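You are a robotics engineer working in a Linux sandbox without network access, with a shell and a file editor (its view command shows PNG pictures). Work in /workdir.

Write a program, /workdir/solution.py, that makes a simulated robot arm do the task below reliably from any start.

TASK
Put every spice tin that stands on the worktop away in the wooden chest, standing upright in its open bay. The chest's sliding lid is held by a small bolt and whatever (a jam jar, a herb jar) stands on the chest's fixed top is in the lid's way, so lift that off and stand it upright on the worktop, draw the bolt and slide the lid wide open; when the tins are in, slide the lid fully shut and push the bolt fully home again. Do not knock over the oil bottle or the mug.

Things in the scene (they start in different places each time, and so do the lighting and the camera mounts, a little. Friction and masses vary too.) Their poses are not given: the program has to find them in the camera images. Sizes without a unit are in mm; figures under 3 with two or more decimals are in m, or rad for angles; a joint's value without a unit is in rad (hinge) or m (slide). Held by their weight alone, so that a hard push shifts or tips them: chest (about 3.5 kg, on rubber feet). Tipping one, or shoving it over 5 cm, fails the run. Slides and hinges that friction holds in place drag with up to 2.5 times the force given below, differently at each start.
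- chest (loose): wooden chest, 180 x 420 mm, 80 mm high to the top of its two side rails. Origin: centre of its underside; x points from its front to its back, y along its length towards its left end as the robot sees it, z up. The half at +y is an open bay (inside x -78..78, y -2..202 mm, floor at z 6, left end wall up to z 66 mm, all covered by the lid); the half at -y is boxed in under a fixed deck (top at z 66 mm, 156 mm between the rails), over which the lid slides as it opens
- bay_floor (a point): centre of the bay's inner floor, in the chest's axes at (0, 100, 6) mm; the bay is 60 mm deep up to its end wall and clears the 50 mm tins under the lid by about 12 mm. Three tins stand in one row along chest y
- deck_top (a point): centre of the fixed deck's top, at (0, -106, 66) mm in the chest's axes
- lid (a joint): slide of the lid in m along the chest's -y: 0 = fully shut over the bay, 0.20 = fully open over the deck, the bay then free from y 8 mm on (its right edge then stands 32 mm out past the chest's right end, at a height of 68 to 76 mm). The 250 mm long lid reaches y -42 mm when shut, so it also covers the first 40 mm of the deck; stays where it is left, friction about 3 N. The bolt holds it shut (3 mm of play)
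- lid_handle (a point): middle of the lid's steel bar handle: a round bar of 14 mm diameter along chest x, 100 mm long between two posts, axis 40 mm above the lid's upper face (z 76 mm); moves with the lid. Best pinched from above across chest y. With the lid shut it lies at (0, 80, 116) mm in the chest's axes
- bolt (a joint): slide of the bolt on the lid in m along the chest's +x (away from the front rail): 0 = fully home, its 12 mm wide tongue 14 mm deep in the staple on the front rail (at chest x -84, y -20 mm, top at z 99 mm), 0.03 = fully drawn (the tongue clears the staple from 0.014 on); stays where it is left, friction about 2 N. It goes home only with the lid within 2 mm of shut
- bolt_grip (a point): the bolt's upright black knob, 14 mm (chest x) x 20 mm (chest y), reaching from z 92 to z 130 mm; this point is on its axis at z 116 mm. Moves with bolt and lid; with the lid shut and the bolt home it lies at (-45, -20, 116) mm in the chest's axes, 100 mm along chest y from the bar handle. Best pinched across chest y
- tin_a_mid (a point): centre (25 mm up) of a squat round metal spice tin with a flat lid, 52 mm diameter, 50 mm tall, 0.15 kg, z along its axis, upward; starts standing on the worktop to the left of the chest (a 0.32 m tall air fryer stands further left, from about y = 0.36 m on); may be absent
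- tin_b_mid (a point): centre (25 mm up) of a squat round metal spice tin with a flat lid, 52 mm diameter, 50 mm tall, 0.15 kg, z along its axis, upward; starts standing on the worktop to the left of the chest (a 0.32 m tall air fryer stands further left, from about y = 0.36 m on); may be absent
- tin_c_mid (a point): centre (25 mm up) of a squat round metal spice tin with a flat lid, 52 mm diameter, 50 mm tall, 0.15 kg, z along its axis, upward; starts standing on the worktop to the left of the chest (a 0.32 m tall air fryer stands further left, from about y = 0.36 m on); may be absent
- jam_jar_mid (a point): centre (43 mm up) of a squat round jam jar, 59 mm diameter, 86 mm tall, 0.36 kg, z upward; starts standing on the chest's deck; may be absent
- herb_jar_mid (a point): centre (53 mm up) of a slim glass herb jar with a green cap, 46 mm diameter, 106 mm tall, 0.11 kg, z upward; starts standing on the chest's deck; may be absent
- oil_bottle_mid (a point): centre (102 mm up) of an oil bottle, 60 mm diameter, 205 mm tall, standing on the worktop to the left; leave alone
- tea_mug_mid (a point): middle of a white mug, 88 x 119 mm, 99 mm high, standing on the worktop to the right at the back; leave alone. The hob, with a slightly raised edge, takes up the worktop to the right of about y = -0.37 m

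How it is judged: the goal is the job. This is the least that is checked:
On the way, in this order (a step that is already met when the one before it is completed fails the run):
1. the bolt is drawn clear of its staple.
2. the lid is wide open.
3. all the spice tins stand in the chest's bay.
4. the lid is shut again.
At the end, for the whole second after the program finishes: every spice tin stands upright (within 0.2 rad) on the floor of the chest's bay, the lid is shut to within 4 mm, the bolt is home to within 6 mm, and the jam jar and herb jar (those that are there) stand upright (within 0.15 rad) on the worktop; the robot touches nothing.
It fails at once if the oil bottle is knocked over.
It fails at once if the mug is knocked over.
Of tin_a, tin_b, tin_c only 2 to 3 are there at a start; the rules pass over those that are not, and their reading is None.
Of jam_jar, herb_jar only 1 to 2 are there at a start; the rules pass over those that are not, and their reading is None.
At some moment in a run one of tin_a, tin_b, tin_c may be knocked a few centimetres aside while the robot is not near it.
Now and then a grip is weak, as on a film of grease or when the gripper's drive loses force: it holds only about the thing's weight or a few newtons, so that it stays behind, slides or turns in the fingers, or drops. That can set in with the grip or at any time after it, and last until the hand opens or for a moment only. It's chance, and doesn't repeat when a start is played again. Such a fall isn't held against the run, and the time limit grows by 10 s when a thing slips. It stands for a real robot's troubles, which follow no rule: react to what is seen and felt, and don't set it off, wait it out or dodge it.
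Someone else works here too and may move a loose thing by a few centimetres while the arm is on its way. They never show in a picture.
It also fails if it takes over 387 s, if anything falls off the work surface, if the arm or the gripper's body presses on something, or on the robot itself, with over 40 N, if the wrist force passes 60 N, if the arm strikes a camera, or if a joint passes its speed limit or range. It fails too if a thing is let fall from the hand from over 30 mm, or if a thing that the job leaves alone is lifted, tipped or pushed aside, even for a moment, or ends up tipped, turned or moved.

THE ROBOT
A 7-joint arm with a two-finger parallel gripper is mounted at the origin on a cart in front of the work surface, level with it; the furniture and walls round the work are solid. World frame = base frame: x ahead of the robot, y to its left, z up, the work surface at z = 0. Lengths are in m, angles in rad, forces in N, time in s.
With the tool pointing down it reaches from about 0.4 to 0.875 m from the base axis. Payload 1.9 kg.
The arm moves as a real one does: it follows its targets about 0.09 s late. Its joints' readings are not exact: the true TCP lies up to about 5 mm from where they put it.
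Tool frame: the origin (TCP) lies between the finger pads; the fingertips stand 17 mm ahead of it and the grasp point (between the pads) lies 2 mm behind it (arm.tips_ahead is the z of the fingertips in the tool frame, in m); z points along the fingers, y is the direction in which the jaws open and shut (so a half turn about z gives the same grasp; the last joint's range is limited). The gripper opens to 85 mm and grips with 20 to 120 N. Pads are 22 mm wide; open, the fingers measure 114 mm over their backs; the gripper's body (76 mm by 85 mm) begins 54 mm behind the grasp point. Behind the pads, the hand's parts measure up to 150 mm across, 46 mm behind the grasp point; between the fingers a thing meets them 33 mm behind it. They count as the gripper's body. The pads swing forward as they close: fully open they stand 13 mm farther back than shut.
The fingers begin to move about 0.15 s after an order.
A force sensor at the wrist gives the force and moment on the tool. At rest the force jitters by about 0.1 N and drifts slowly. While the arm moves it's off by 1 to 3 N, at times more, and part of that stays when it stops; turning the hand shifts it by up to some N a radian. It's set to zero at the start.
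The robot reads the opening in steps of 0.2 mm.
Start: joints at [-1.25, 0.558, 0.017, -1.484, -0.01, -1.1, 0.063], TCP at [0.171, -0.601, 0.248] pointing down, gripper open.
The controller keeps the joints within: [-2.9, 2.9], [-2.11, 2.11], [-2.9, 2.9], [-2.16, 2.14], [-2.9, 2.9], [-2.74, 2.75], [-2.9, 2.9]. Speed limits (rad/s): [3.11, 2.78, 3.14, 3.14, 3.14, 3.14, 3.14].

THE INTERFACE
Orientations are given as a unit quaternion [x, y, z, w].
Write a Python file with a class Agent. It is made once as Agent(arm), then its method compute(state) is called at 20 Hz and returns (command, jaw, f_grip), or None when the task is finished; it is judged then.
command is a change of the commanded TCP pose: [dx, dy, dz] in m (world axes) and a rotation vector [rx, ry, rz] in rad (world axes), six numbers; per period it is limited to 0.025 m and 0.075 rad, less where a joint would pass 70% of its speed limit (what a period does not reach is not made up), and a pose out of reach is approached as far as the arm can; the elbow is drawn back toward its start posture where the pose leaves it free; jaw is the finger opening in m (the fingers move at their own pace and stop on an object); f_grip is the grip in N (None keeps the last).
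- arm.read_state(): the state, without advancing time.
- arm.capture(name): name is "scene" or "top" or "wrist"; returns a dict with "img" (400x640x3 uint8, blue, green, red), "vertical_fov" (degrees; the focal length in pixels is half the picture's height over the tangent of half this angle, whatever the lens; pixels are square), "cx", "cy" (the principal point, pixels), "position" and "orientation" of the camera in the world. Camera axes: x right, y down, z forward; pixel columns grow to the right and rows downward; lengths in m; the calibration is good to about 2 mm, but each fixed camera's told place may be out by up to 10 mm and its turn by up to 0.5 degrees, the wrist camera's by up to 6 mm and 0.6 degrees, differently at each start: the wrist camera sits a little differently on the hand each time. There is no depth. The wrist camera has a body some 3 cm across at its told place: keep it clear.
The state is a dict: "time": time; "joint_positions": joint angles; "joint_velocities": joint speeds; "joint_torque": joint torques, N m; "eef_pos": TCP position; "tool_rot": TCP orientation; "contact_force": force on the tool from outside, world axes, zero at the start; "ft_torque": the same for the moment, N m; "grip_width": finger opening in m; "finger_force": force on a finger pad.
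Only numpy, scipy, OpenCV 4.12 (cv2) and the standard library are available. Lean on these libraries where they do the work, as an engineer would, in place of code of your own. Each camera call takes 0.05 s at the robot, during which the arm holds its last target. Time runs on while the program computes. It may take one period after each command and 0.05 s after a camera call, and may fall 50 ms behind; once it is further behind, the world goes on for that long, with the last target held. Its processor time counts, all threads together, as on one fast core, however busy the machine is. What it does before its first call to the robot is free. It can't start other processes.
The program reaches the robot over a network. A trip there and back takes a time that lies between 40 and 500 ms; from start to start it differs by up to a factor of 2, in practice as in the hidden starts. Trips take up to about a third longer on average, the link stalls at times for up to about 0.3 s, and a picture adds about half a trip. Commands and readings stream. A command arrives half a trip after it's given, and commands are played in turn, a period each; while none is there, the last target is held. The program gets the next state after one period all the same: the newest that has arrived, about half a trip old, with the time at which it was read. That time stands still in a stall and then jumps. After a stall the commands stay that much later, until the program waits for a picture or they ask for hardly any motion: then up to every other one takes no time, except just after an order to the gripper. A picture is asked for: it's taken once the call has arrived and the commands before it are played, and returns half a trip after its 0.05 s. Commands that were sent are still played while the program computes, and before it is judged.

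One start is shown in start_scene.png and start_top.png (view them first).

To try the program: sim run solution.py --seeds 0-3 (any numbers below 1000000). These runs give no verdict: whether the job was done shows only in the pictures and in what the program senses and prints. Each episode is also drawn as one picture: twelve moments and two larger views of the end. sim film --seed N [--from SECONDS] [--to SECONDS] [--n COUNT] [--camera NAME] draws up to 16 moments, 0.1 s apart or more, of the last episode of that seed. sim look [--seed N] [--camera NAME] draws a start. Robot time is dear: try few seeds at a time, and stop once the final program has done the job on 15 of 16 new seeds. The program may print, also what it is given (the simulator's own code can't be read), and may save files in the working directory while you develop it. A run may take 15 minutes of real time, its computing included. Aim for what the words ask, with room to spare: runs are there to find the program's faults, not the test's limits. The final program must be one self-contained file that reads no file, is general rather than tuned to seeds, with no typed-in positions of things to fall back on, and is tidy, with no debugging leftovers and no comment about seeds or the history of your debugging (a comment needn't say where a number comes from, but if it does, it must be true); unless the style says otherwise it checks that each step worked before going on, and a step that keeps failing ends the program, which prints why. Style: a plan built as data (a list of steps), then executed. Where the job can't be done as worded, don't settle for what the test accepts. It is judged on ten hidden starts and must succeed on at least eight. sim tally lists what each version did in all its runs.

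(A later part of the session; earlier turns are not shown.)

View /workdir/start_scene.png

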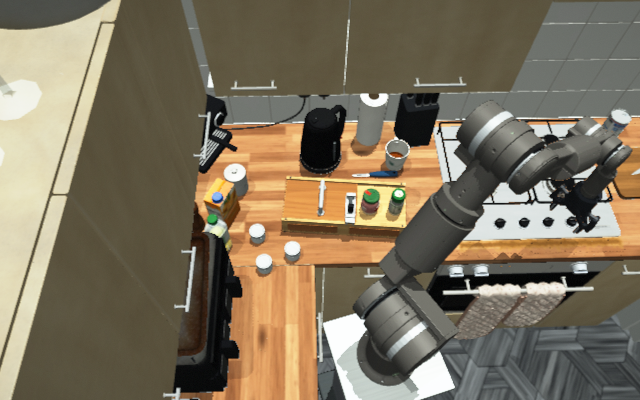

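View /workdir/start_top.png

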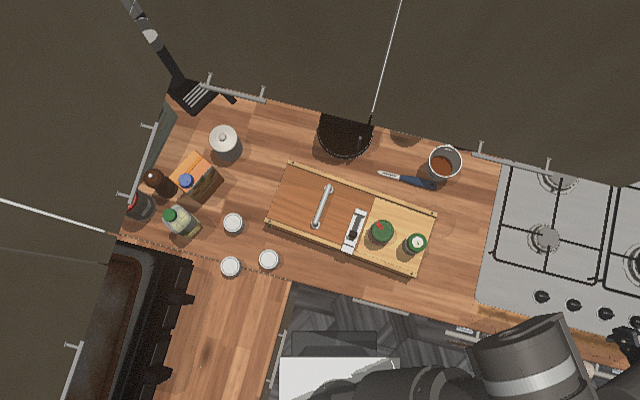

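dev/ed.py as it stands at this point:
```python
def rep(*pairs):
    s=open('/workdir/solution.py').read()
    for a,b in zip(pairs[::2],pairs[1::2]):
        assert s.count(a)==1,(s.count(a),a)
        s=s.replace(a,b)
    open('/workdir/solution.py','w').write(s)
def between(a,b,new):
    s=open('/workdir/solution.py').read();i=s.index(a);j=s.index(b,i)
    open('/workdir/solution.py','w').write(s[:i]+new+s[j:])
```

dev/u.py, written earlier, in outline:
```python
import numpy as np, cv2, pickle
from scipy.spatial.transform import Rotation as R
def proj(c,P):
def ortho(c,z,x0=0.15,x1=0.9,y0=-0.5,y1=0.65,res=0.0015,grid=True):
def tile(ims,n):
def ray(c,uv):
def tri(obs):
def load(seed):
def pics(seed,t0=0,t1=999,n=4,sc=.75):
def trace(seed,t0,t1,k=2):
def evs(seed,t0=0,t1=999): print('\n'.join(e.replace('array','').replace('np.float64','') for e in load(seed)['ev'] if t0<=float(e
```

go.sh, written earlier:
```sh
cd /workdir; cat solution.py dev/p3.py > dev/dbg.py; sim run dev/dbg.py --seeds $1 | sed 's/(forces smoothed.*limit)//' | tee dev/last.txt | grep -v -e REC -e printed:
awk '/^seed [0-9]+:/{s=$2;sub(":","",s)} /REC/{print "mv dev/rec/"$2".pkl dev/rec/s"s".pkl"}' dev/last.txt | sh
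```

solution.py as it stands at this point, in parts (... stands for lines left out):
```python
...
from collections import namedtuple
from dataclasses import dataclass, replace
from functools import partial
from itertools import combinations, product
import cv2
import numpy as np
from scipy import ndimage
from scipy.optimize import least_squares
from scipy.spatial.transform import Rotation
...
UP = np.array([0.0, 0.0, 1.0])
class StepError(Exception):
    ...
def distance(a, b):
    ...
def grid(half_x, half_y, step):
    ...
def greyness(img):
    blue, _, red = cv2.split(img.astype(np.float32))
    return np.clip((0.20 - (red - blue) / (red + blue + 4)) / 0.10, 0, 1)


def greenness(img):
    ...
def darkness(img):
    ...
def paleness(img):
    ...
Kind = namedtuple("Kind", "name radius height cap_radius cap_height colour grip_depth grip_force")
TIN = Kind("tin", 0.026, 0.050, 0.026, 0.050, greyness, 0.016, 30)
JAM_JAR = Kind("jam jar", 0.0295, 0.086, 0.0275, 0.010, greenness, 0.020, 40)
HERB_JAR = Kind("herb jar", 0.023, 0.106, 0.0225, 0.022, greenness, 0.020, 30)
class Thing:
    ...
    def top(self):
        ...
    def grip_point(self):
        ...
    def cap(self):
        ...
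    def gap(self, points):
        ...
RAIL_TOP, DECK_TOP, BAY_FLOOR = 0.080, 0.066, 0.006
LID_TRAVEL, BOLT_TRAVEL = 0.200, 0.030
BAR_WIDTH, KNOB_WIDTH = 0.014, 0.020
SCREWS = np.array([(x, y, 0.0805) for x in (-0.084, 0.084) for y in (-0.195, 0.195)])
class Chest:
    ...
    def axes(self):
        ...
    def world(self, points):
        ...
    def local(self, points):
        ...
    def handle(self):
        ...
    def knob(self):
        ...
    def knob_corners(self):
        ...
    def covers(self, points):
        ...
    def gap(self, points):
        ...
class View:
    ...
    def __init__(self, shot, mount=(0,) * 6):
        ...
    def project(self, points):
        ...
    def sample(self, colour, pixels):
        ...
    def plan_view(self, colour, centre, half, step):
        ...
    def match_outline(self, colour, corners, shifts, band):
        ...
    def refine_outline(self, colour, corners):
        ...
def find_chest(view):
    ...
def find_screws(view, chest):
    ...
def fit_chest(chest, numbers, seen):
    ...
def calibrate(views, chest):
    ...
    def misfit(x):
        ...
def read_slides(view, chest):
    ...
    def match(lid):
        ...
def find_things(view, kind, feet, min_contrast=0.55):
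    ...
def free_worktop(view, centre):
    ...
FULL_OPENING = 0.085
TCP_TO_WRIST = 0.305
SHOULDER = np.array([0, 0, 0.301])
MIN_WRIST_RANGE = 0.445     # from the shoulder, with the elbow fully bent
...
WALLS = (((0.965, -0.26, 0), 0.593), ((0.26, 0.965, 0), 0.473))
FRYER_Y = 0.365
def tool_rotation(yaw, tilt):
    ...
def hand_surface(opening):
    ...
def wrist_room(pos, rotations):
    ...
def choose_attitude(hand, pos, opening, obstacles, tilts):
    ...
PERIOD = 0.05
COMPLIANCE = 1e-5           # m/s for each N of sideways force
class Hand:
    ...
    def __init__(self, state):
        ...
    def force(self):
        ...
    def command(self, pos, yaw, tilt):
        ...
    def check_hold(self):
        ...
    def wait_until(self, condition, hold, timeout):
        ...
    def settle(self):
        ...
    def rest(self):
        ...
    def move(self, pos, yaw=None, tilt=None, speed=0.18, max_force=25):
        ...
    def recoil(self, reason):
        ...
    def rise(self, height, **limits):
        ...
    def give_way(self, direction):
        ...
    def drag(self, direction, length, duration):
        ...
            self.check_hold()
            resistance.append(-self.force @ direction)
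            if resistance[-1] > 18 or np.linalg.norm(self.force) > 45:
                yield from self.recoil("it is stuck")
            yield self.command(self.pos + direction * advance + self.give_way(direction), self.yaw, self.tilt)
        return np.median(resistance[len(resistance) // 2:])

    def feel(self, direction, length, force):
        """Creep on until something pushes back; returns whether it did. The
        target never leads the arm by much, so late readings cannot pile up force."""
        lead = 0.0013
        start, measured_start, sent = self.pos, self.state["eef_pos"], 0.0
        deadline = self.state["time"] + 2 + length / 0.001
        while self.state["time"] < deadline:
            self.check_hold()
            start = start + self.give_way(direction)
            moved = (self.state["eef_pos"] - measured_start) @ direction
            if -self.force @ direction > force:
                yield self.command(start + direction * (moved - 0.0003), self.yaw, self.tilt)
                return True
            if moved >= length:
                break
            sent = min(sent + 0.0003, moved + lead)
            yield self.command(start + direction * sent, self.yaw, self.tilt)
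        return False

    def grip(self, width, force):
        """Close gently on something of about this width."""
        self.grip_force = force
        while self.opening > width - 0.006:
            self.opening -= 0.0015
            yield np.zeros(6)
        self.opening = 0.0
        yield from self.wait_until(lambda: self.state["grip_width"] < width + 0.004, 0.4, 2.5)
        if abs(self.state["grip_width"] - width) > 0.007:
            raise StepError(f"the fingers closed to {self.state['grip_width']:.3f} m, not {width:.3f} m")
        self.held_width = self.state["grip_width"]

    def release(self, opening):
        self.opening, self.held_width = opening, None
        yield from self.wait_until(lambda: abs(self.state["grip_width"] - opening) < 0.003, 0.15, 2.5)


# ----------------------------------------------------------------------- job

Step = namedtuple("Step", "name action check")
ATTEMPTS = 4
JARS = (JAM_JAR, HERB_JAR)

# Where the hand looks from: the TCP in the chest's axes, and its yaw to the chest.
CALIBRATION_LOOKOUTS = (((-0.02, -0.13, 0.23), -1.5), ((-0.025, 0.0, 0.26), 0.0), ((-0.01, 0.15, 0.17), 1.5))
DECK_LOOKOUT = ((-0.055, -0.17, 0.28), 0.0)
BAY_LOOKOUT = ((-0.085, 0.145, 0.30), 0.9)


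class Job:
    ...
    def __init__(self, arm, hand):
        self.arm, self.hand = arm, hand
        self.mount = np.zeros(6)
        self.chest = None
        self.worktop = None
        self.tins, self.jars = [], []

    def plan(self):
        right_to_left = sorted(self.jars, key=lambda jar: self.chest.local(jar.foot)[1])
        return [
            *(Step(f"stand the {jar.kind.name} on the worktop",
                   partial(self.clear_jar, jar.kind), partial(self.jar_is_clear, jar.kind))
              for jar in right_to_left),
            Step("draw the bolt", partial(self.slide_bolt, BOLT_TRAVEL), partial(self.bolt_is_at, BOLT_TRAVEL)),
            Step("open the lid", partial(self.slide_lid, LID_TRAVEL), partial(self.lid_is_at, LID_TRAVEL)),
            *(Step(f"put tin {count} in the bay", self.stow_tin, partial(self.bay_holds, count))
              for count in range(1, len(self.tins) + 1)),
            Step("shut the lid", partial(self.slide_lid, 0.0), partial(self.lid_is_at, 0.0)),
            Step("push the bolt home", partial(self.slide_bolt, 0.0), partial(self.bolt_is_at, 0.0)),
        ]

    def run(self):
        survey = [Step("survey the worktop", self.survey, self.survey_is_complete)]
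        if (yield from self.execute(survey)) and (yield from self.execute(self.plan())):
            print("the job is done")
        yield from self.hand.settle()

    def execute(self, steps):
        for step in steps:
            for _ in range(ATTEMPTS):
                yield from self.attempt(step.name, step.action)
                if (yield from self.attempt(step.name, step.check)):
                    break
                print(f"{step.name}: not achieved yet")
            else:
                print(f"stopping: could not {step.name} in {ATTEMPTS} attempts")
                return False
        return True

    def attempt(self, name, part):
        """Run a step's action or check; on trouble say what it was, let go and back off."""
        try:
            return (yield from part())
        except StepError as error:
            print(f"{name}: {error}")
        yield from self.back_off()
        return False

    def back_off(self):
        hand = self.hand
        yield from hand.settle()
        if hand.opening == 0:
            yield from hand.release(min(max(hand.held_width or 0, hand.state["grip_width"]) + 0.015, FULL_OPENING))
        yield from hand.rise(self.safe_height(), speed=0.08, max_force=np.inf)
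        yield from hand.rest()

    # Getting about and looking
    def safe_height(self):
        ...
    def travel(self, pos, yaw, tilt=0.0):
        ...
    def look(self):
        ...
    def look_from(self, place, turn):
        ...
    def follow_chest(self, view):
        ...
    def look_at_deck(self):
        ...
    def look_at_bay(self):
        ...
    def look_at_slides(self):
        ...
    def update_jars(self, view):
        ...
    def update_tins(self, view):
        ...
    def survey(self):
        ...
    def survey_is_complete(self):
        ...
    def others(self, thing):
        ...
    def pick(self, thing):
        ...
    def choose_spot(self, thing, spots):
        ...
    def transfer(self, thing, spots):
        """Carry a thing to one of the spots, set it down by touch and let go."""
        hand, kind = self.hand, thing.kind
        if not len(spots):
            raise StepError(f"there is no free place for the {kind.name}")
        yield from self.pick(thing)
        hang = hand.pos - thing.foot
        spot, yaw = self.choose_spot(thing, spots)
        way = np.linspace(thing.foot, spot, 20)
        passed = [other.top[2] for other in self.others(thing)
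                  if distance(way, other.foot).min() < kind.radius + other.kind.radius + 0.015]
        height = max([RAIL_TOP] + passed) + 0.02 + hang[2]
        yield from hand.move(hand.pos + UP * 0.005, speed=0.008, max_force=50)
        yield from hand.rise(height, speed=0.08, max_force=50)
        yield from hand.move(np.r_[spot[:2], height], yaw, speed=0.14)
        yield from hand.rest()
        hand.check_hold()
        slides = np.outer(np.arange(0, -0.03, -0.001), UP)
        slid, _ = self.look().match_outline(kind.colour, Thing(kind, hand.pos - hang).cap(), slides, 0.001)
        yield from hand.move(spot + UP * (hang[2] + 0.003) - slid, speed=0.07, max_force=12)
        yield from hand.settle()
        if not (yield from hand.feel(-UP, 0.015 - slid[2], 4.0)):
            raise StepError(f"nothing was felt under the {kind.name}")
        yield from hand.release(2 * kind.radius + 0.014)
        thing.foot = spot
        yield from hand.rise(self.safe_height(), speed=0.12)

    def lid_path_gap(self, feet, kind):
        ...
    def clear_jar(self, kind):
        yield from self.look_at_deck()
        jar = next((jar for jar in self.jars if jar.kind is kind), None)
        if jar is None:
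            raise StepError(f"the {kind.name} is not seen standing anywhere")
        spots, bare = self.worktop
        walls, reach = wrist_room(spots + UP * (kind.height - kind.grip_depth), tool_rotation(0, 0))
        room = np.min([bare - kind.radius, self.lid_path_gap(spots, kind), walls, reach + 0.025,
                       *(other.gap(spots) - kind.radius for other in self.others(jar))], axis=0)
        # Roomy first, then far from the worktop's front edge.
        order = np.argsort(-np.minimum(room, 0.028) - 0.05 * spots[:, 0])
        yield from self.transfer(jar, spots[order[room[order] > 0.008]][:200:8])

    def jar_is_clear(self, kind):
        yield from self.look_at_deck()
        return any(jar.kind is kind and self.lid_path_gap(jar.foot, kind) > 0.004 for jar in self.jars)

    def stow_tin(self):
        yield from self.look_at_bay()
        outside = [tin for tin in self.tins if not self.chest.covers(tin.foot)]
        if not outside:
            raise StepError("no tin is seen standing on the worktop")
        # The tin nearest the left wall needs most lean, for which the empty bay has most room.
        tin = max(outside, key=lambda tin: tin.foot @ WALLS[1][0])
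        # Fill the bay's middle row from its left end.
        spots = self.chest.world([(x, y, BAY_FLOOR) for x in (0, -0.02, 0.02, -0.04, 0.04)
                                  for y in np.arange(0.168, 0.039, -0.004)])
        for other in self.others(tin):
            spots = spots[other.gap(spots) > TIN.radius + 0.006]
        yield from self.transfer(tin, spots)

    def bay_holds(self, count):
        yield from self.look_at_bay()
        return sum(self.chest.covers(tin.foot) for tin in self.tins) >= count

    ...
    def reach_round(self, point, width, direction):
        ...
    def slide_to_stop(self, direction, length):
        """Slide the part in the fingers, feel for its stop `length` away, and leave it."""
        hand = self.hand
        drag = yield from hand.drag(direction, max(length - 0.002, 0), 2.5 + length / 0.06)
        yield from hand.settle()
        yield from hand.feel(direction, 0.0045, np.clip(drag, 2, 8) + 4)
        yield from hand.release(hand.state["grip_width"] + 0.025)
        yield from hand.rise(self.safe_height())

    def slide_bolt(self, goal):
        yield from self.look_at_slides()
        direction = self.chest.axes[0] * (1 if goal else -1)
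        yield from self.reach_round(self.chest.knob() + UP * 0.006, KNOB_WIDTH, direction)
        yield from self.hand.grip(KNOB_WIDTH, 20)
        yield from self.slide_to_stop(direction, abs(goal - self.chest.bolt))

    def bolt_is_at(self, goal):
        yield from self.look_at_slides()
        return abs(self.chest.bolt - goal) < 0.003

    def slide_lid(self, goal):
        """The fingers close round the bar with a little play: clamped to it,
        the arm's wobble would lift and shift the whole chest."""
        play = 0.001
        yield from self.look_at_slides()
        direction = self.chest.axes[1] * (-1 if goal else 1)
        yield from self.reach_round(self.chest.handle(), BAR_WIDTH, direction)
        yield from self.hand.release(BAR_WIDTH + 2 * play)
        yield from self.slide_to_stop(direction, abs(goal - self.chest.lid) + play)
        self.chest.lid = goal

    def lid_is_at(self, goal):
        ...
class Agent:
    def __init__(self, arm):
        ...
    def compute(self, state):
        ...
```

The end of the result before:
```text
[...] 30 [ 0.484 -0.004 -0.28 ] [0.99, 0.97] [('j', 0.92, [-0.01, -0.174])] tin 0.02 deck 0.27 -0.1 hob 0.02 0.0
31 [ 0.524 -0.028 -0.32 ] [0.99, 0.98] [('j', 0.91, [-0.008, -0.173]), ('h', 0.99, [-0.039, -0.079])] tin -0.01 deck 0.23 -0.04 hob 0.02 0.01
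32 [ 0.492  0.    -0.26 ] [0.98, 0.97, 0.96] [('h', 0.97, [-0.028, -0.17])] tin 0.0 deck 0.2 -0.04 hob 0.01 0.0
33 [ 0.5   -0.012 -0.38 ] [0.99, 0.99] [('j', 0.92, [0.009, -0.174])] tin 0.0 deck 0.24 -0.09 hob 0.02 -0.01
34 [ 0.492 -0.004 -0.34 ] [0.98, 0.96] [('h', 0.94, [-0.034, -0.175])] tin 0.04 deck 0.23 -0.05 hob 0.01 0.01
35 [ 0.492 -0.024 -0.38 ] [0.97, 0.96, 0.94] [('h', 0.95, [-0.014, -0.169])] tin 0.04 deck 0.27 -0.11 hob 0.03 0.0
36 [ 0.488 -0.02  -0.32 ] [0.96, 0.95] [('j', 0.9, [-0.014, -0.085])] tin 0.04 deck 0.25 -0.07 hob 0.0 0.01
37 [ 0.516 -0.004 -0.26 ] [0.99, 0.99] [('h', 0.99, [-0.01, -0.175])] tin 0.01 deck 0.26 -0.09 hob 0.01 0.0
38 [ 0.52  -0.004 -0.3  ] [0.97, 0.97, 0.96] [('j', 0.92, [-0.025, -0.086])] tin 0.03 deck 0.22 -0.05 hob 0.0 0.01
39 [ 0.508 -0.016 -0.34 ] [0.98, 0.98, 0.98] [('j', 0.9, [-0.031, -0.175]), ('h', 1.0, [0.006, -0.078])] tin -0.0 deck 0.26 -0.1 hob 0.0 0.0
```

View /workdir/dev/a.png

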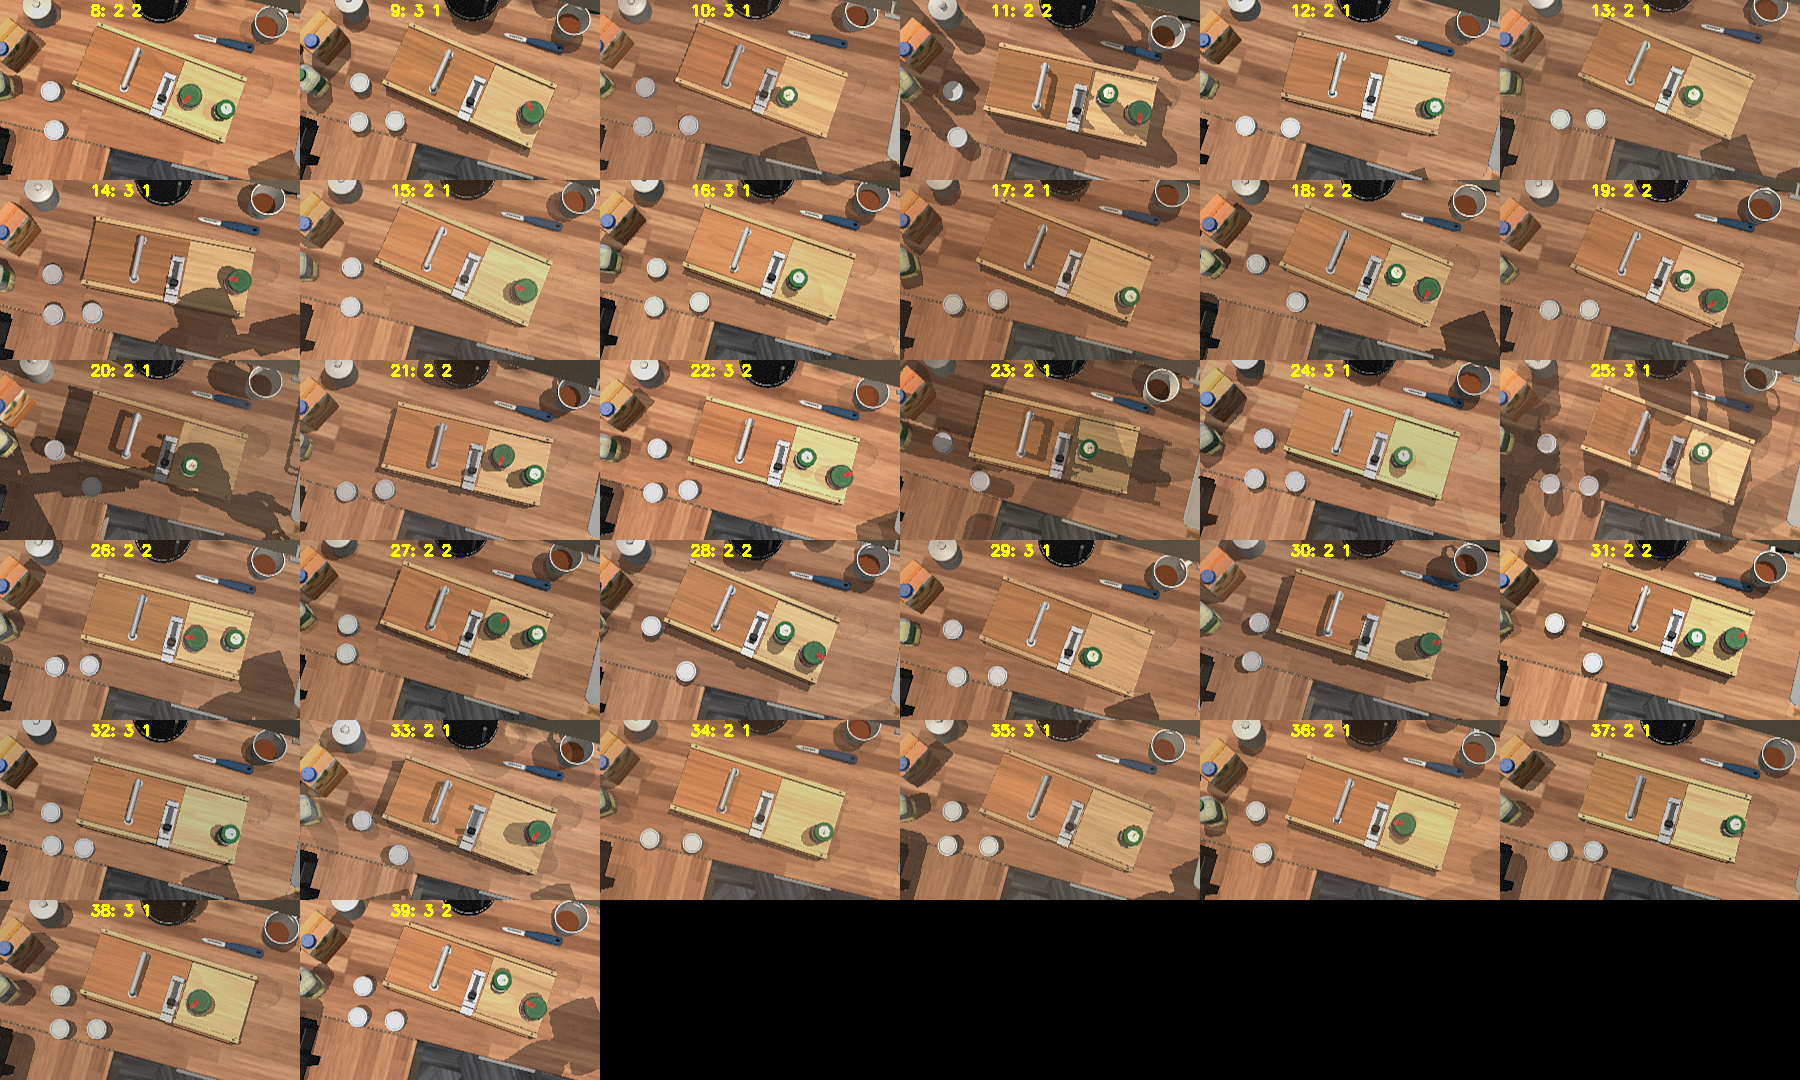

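```bash
cd /workdir/dev; python3 - <<'E'
from ed import *
rep("(0.20 - (red - blue) / (red + blue + 4)) / 0.10","(0.17 - (red - blue) / (red + blue + 4)) / 0.06")
between("    def feel(self","    def grip(self",'''    def feel(self, direction, length, force):
        """Creep on for `length`, or until something pushes back. Past a small lead over
        the arm the target only crawls, so that late readings cannot pile up force."""
        lead, creep, crawl = 0.0012, 0.006 * PERIOD, 0.0008 * PERIOD
        start, measured_start, sent = self.pos, self.state["eef_pos"], 0.0
        while sent < length + 0.003:
            self.check_hold()
            start = start + self.give_way(direction)
            moved = (self.state["eef_pos"] - measured_start) @ direction
            if -self.force @ direction > force or moved >= length:
                yield self.command(start + direction * (min(sent, moved) - 0.0003), self.yaw, self.tilt)
                return
            sent += np.clip(moved + lead - sent, crawl, creep)
            yield self.command(start + direction * sent, self.yaw, self.tilt)

''')
between("        yield from hand.move(np.r_[spot[:2], height]","        yield from hand.release(2 * kind.radius + 0.014)",'''        yield from hand.move(np.r_[spot[:2], height], yaw, speed=0.14)
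        # It may have slid down in the fingers: see how far before lowering it the rest.
        yield from hand.move(spot + UP * (hang[2] + MAX_SLIDE), speed=0.07, max_force=15)
        yield from hand.rest()
        hand.check_hold()
        slides = np.outer(np.arange(0, MAX_SLIDE - 0.003, 0.001), -UP)
        slid, _ = self.look().match_outline(kind.colour, Thing(kind, hand.pos - hang).cap(), slides, 0.001)
        yield from hand.move(spot + UP * (hang[2] + 0.002) - slid, speed=0.025, max_force=12)
        yield from hand.settle()
        yield from hand.feel(-UP, 0.007 - slid[2], 2.0)
''')
rep("ATTEMPTS = 4\n","ATTEMPTS = 4\nMAX_SLIDE = 0.025           # farther than this down the pads, a thing falls out\n")
between("    def plan(self","    def back_off",'''    def plan(self):
        right_to_left = sorted(self.jars, key=lambda jar: self.chest.local(jar.foot)[1])
        clear_jars = [Step(f"stand the {jar.kind.name} out of the lid's way",
                           partial(self.clear_jar, jar.kind), partial(self.jar_is_clear, jar.kind))
                      for jar in right_to_left]
        stow_tins = [Step(f"put tin {count} in the bay", self.stow_tin, partial(self.bay_holds, count))
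                     for count in range(1, len(self.tins) + 1)]
        return [
            *clear_jars,
            Step("draw the bolt", partial(self.slide_bolt, BOLT_TRAVEL), partial(self.bolt_is_at, BOLT_TRAVEL)),
            *clear_jars,    # again, in case someone has moved one since
            Step("open the lid", partial(self.slide_lid, LID_TRAVEL), partial(self.lid_is_at, LID_TRAVEL)),
            *stow_tins,
            Step("shut the lid", partial(self.slide_lid, 0.0), partial(self.lid_is_at, 0.0)),
            Step("push the bolt home", partial(self.slide_bolt, 0.0), partial(self.bolt_is_at, 0.0)),
        ]

    def run(self):
        survey = [Step("survey the worktop", self.survey, self.survey_is_complete)]
        if (yield from self.execute(survey)) and (yield from self.execute(self.plan())):
            print("the job is done")

    def execute(self, steps):
        for step in steps:
            if not (yield from self.achieve(step)):
                print(f"stopping: could not {step.name} in {ATTEMPTS} attempts")
                return False
        return True

    def achieve(self, step):
        """Act until the step's check passes. The check's look also gives the action its fresh picture."""
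        for attempt in range(ATTEMPTS + 1):
            try:
                if (yield from step.check()):
                    return True
                if attempt:
                    print(f"{step.name}: the camera shows it is not done")
                if attempt < ATTEMPTS:
                    yield from step.action()
            except StepError as error:
                print(f"{step.name}: {error}")
                yield from self.back_off()
        return False

''')
rep("kind):\n        yield from self.look_at_deck()\n        jar =","kind):\n        jar =",
"        yield from self.look_at_bay()\n        outside","        outside",
'''        yield from self.look_at_slides()
        direction = self.chest.axes[0] * (1 if goal else -1)
        yield from self.reach_round(self.chest.knob() + UP''','''        direction = self.chest.axes[0] * (1 if goal else -1)
        # Pinching where the knob belongs with the lid shut keeps the bolt in line with its staple.
        yield from self.reach_round(replace(self.chest, lid=0.0).knob() + UP''',
"        yield from self.look_at_slides()\n        direction = self.chest.axes[1]","        direction = self.chest.axes[1]",
"max(length - 0.002, 0)","max(length - 0.0015, 0)","hand.feel(direction, 0.0045","hand.feel(direction, 0.006")
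E
time sh go.sh 15,17,20,22,23,24,25,31;  python3 -c "
from u import *
for s in (15,17,20,22,23,24,25,31): peaks(s,22)"
```

```text
seed 15: ran (181.43 s, 1.65 s of it while the program computed)
  peaks : {'wrist_N': 34.06, 'joint_speed': 0.43}; upsets: ['tin_c knocked at 29.4 s']
    179.2 the job is done
seed 17: ran (30.75 s, 0.61 s of it while the program computed)
  peaks : {'wrist_N': 1.2, 'joint_speed': 0.27}
    21.1 stand the herb jar out of the lid's way: the screws in the chest's rails are not to be seen
    22.8 stand the herb jar out of the lid's way: the screws in the chest's rails are not to be seen
    24.4 stand the herb jar out of the lid's way: the screws in the chest's rails are not to be seen
    26.1 stand the herb jar out of the lid's way: the screws in the chest's rails are not to be seen
    27.8 stand the herb jar out of the lid's way: the screws in the chest's rails are not to be seen
    29.0 stopping: could not stand the herb jar out of the lid's way in 4 attempts
seed 20: ran (183.82 s, 1.55 s of it while the program computed)
  peaks : {'wrist_N': 20.3, 'joint_speed': 0.44}; upsets: ['tin_b was moved 26 mm at 13.2 s']
    181.6 the job is done
seed 22: ran (228.98 s, 2.3 s of it while the program computed)
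  peaks : {'wrist_N': 35.12, 'joint_speed': 0.45}
    226.9 the job is done
seed 23: ran (167.42 s, 1.45 s of it while the program computed)
  peaks : {'wrist_N': 23.06, 'joint_speed': 0.48}; upsets: ['tin_b was moved 27 mm at 12.0 s', 'tin_c knocked at 28.4 s']
    165.5 the job is done
seed 24: ran (189.85 s, 1.88 s of it while the program computed)
  peaks : {'wrist_N': 20.71, 'joint_speed': 0.4}; upsets: ['tin_a was moved 35 mm at 11.6 s', 'tin_b knocked at 25.7 s']
    188.0 the job is done
seed 25: ran (194.99 s, 1.87 s of it while the program computed)
  peaks : {'wrist_N': 21.96, 'joint_speed': 0.48}
    193.1 the job is done
seed 31: ran (212.35 s, 2.05 s of it while the program computed)
  peaks : {'wrist_N': 28.38, 'joint_speed': 0.46}; upsets: ['tin_a was moved 18 mm at 14.2 s', 'tin_c knocked at 30.7 s']
    210.2 the job is done
seed 15 drawn, picture: /workdir/pics/film_58_15.png
seed 17 drawn, picture: /workdir/pics/film_58_17.png
seed 20 drawn, picture: /workdir/pics/film_58_20.png
seed 22 drawn, picture: /workdir/pics/film_58_22.png
seed 23 drawn, picture: /workdir/pics/film_58_23.png
seed 24 drawn, picture: /workdir/pics/film_58_24.png
seed 25 drawn, picture: /workdir/pics/film_58_25.png
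seed 31 drawn, picture: /workdir/pics/film_58_31.png
8 run
15 [(28.2, [-4, 3, 35], 56), (56.1, [-14, 6, 16], 20), (135.4, [-6, -1, 24], 51)]
17 []
20 []
22 [(28.6, [-5, 1, 35], 56), (143.4, [-3, -2, 22], 51)]
23 [(92.5, [6, 0, 23], 51)]
24 [(138.3, [-1, 1, 22], 51)]
25 [(36.8, [-1, 3, 23], 44), (139.7, [-2, 1, 22], 51)]
31 [(40.8, [-2, 3, 22], 56), (68.6, [-1, 3, 23], 44), (138.6, [-6, -4, 30], 51), (152.8, [-4, 0, 22], 51)]

real	5m44.736s
user	0m0.054s
sys	0m0.007s
```

```bash
cd /workdir/dev; cat > t3.py <<'E'
import sys;sys.path.insert(0,'..')
from solution import *
import u,re
# margins: replay every recorded lookout picture
np.set_printoptions(suppress=True,precision=2,linewidth=200)
sc=lambda v,t: round(float(v.refine_outline(t.kind.colour,t.cap())[1]),2)
num=lambda e:[float(x) for x in re.findall(r'-?\d+\.\d*',e)]
for s in sys.argv[1:]:
    D=u.load(s);n=num([e for e in D['ev'] if 'calibrate' in e][0]);m=n[1:7];j=Job(None,None);j.chest=Chest(*n[7:10],lid=.2)
    kinds={e.split()[0]:e.split()[1] for e in D['ev'] if 'look_at' in e or 'read_sl' in e}
    T=[];J=[];K=[];S=[]
    for t,_,c in D['pics']:
        k=kinds.get('%.1f'%t);v=View(c,m)
        if k=='look_at_bay': j.update_tins(v);T.append([sc(v,x) for x in j.tins]);dk=max(float(v.sample(darkness,v.project(x.top)[None,None])[0,0]) for x in j.tins);S.append(dk)
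        if k=='look_at_deck': j.update_jars(v);J+=[sc(v,x) for x in j.jars]
        if k=='read_slides': c2=read_slides(v,j.chest);K.append((float(v.refine_outline(darkness,c2.knob_corners())[1]),c2.lid*1e3,c2.bolt*1e3))
    if K: print(s,'tins n',[len(x) for x in T],'min',min(map(min,T)),'dark %.2f'%max(S),'jar',min(J),'knob %.2f'%min(K)[0],'open %.1f'%max(k[1] for k in K),'end',np.array(K[-1][1:]))
E
python3 t3.py 2 3 4 5 15 20 22 23 24 25 31; python3 -c "
from u import *
trace(15,27.8,30,2)
ims=[load(17)['pics'][4][2]['img']]+[load(s)['pics'][k][2]['img'] for s in (15,20,23,24) for k in (-5,-1)]
cv2.imwrite('a.png',tile(ims,3))"
```

View /workdir/dev/a.png

```text
2 tins n [3, 3, 3, 3, 3, 3] min 0.77 dark 0.10 jar 1.0 knob 0.31 open 198.1 end [ 1.7  -0.54]
3 tins n [2, 2, 2, 2] min 0.96 dark 0.08 jar 0.92 knob 0.22 open 201.7 end [-0.09  0.45]
4 tins n [3, 3, 3, 3, 3, 3] min 0.81 dark 0.20 jar 0.76 knob 0.20 open 200.4 end [-0.01 -0.21]
5 tins n [3, 3, 3, 3, 3, 3] min 0.75 dark 0.18 jar 0.92 knob 0.29 open 202.8 end [-0.63  0.63]
15 tins n [2, 2, 2, 2] min 0.94 dark 0.20 jar 0.84 knob 0.20 open 200.7 end [0.06 0.12]
20 tins n [2, 2, 2, 2] min 0.93 dark 0.10 jar 1.0 knob 0.20 open 200.4 end [-0.93  0.28]
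22 tins n [3, 3, 3, 3, 3, 3] min 0.77 dark 0.18 jar 0.92 knob 0.31 open 202.4 end [-1.05  0.01]
23 tins n [2, 2, 2, 2] min 0.67 dark 0.08 jar 1.0 knob 0.29 open 202.2 end [-0.5   0.17]
24 tins n [3, 3, 3, 3, 3, 3] min 0.73 dark 0.24 jar 1.0 knob 0.33 open 200.6 end [-0.63 -0.68]
25 tins n [3, 3, 3, 3, 3, 3] min 0.76 dark 0.13 jar 1.0 knob 0.27 open 200.4 end [ 1.01 -0.11]
31 tins n [2, 2, 2, 2] min 0.9 dark 0.32 jar 0.92 knob 0.32 open 201.1 end [-0.63  0.11]
27.88 p 430.0 -148.2 132.5 lead -0.1 0.1 -0.4 F -0.1 0.1 0.1 w 63.0 ff 0.0
28.00 p 430.0 -148.2 132.5 lead -0.1 0.2 -0.4 F -0.4 -0.8 1.3 w 59.7 ff 0.5
28.07 p 430.0 -148.2 132.6 lead -0.1 0.1 -0.4 F -1.2 1.5 12.0 w 57.6 ff 11.0
28.19 p 430.1 -148.3 132.7 lead -0.1 0.2 -0.6 F -4.4 2.9 34.9 w 56.3 ff 38.2
28.28 p 430.1 -148.3 132.7 lead -0.1 0.2 -0.5 F -4.3 2.5 33.6 w 56.3 ff 38.0
28.38 p 430.1 -148.3 132.7 lead -0.1 0.2 -0.2 F -4.3 2.8 33.7 w 56.3 ff 38.0
28.41 p 430.1 -148.3 132.7 lead -0.1 0.2 0.4 F -4.1 2.7 33.7 w 56.3 ff 38.0
28.60 p 430.1 -148.3 132.7 lead -0.1 0.2 1.2 F -4.1 2.8 33.7 w 56.3 ff 38.0
28.70 p 430.1 -148.3 132.7 lead -0.1 0.2 2.1 F -4.3 2.7 33.7 w 56.3 ff 38.0
28.79 p 430.1 -148.3 132.7 lead -0.1 0.2 3.0 F -4.1 2.6 33.8 w 56.3 ff 38.0
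28.89 p 430.1 -148.3 132.7 lead -0.1 0.2 3.8 F -4.2 2.5 33.7 w 56.3 ff 38.0
28.98 p 430.1 -148.3 132.7 lead -0.1 0.2 4.2 F -4.1 2.8 33.4 w 56.3 ff 38.0
29.08 p 430.1 -148.3 132.7 lead -0.1 0.2 4.4 F -4.3 2.6 33.8 w 56.3 ff 38.0
29.20 p 430.0 -148.2 132.8 lead -0.1 0.2 6.3 F -1.8 0.7 27.2 w 56.3 ff 38.3
29.27 p 430.0 -148.2 133.0 lead -0.0 0.1 11.4 F -0.1 -1.1 14.6 w 56.1 ff 39.9
29.39 p 429.5 -147.9 133.2 lead 0.4 -0.2 18.4 F 0.4 -0.6 0.7 w 55.9 ff 41.8
29.48 p 428.4 -147.4 133.6 lead 1.5 -0.7 25.3 F 0.1 -0.4 -3.4 w 55.9 ff 42.4
29.58 p 428.1 -147.1 134.6 lead 1.8 -1.0 29.6 F -0.4 0.3 -3.8 w 55.9 ff 42.5
29.66 p 427.8 -146.8 135.5 lead 2.1 -1.3 30.6 F -0.1 -0.4 -3.8 w 55.9 ff 42.4
29.71 p 427.2 -146.5 136.5 lead 2.6 -3.9 29.7 F 0.2 -0.6 -4.2 w 55.9 ff 42.4
29.81 p 426.7 -145.8 140.9 lead 2.7 -11.1 25.2 F -0.8 0.7 -4.5 w 55.9 ff 42.5
29.99 p 429.2 -147.8 155.5 lead -0.4 -19.7 10.6 F -0.3 0.8 -3.7 w 55.9 ff 42.5
```

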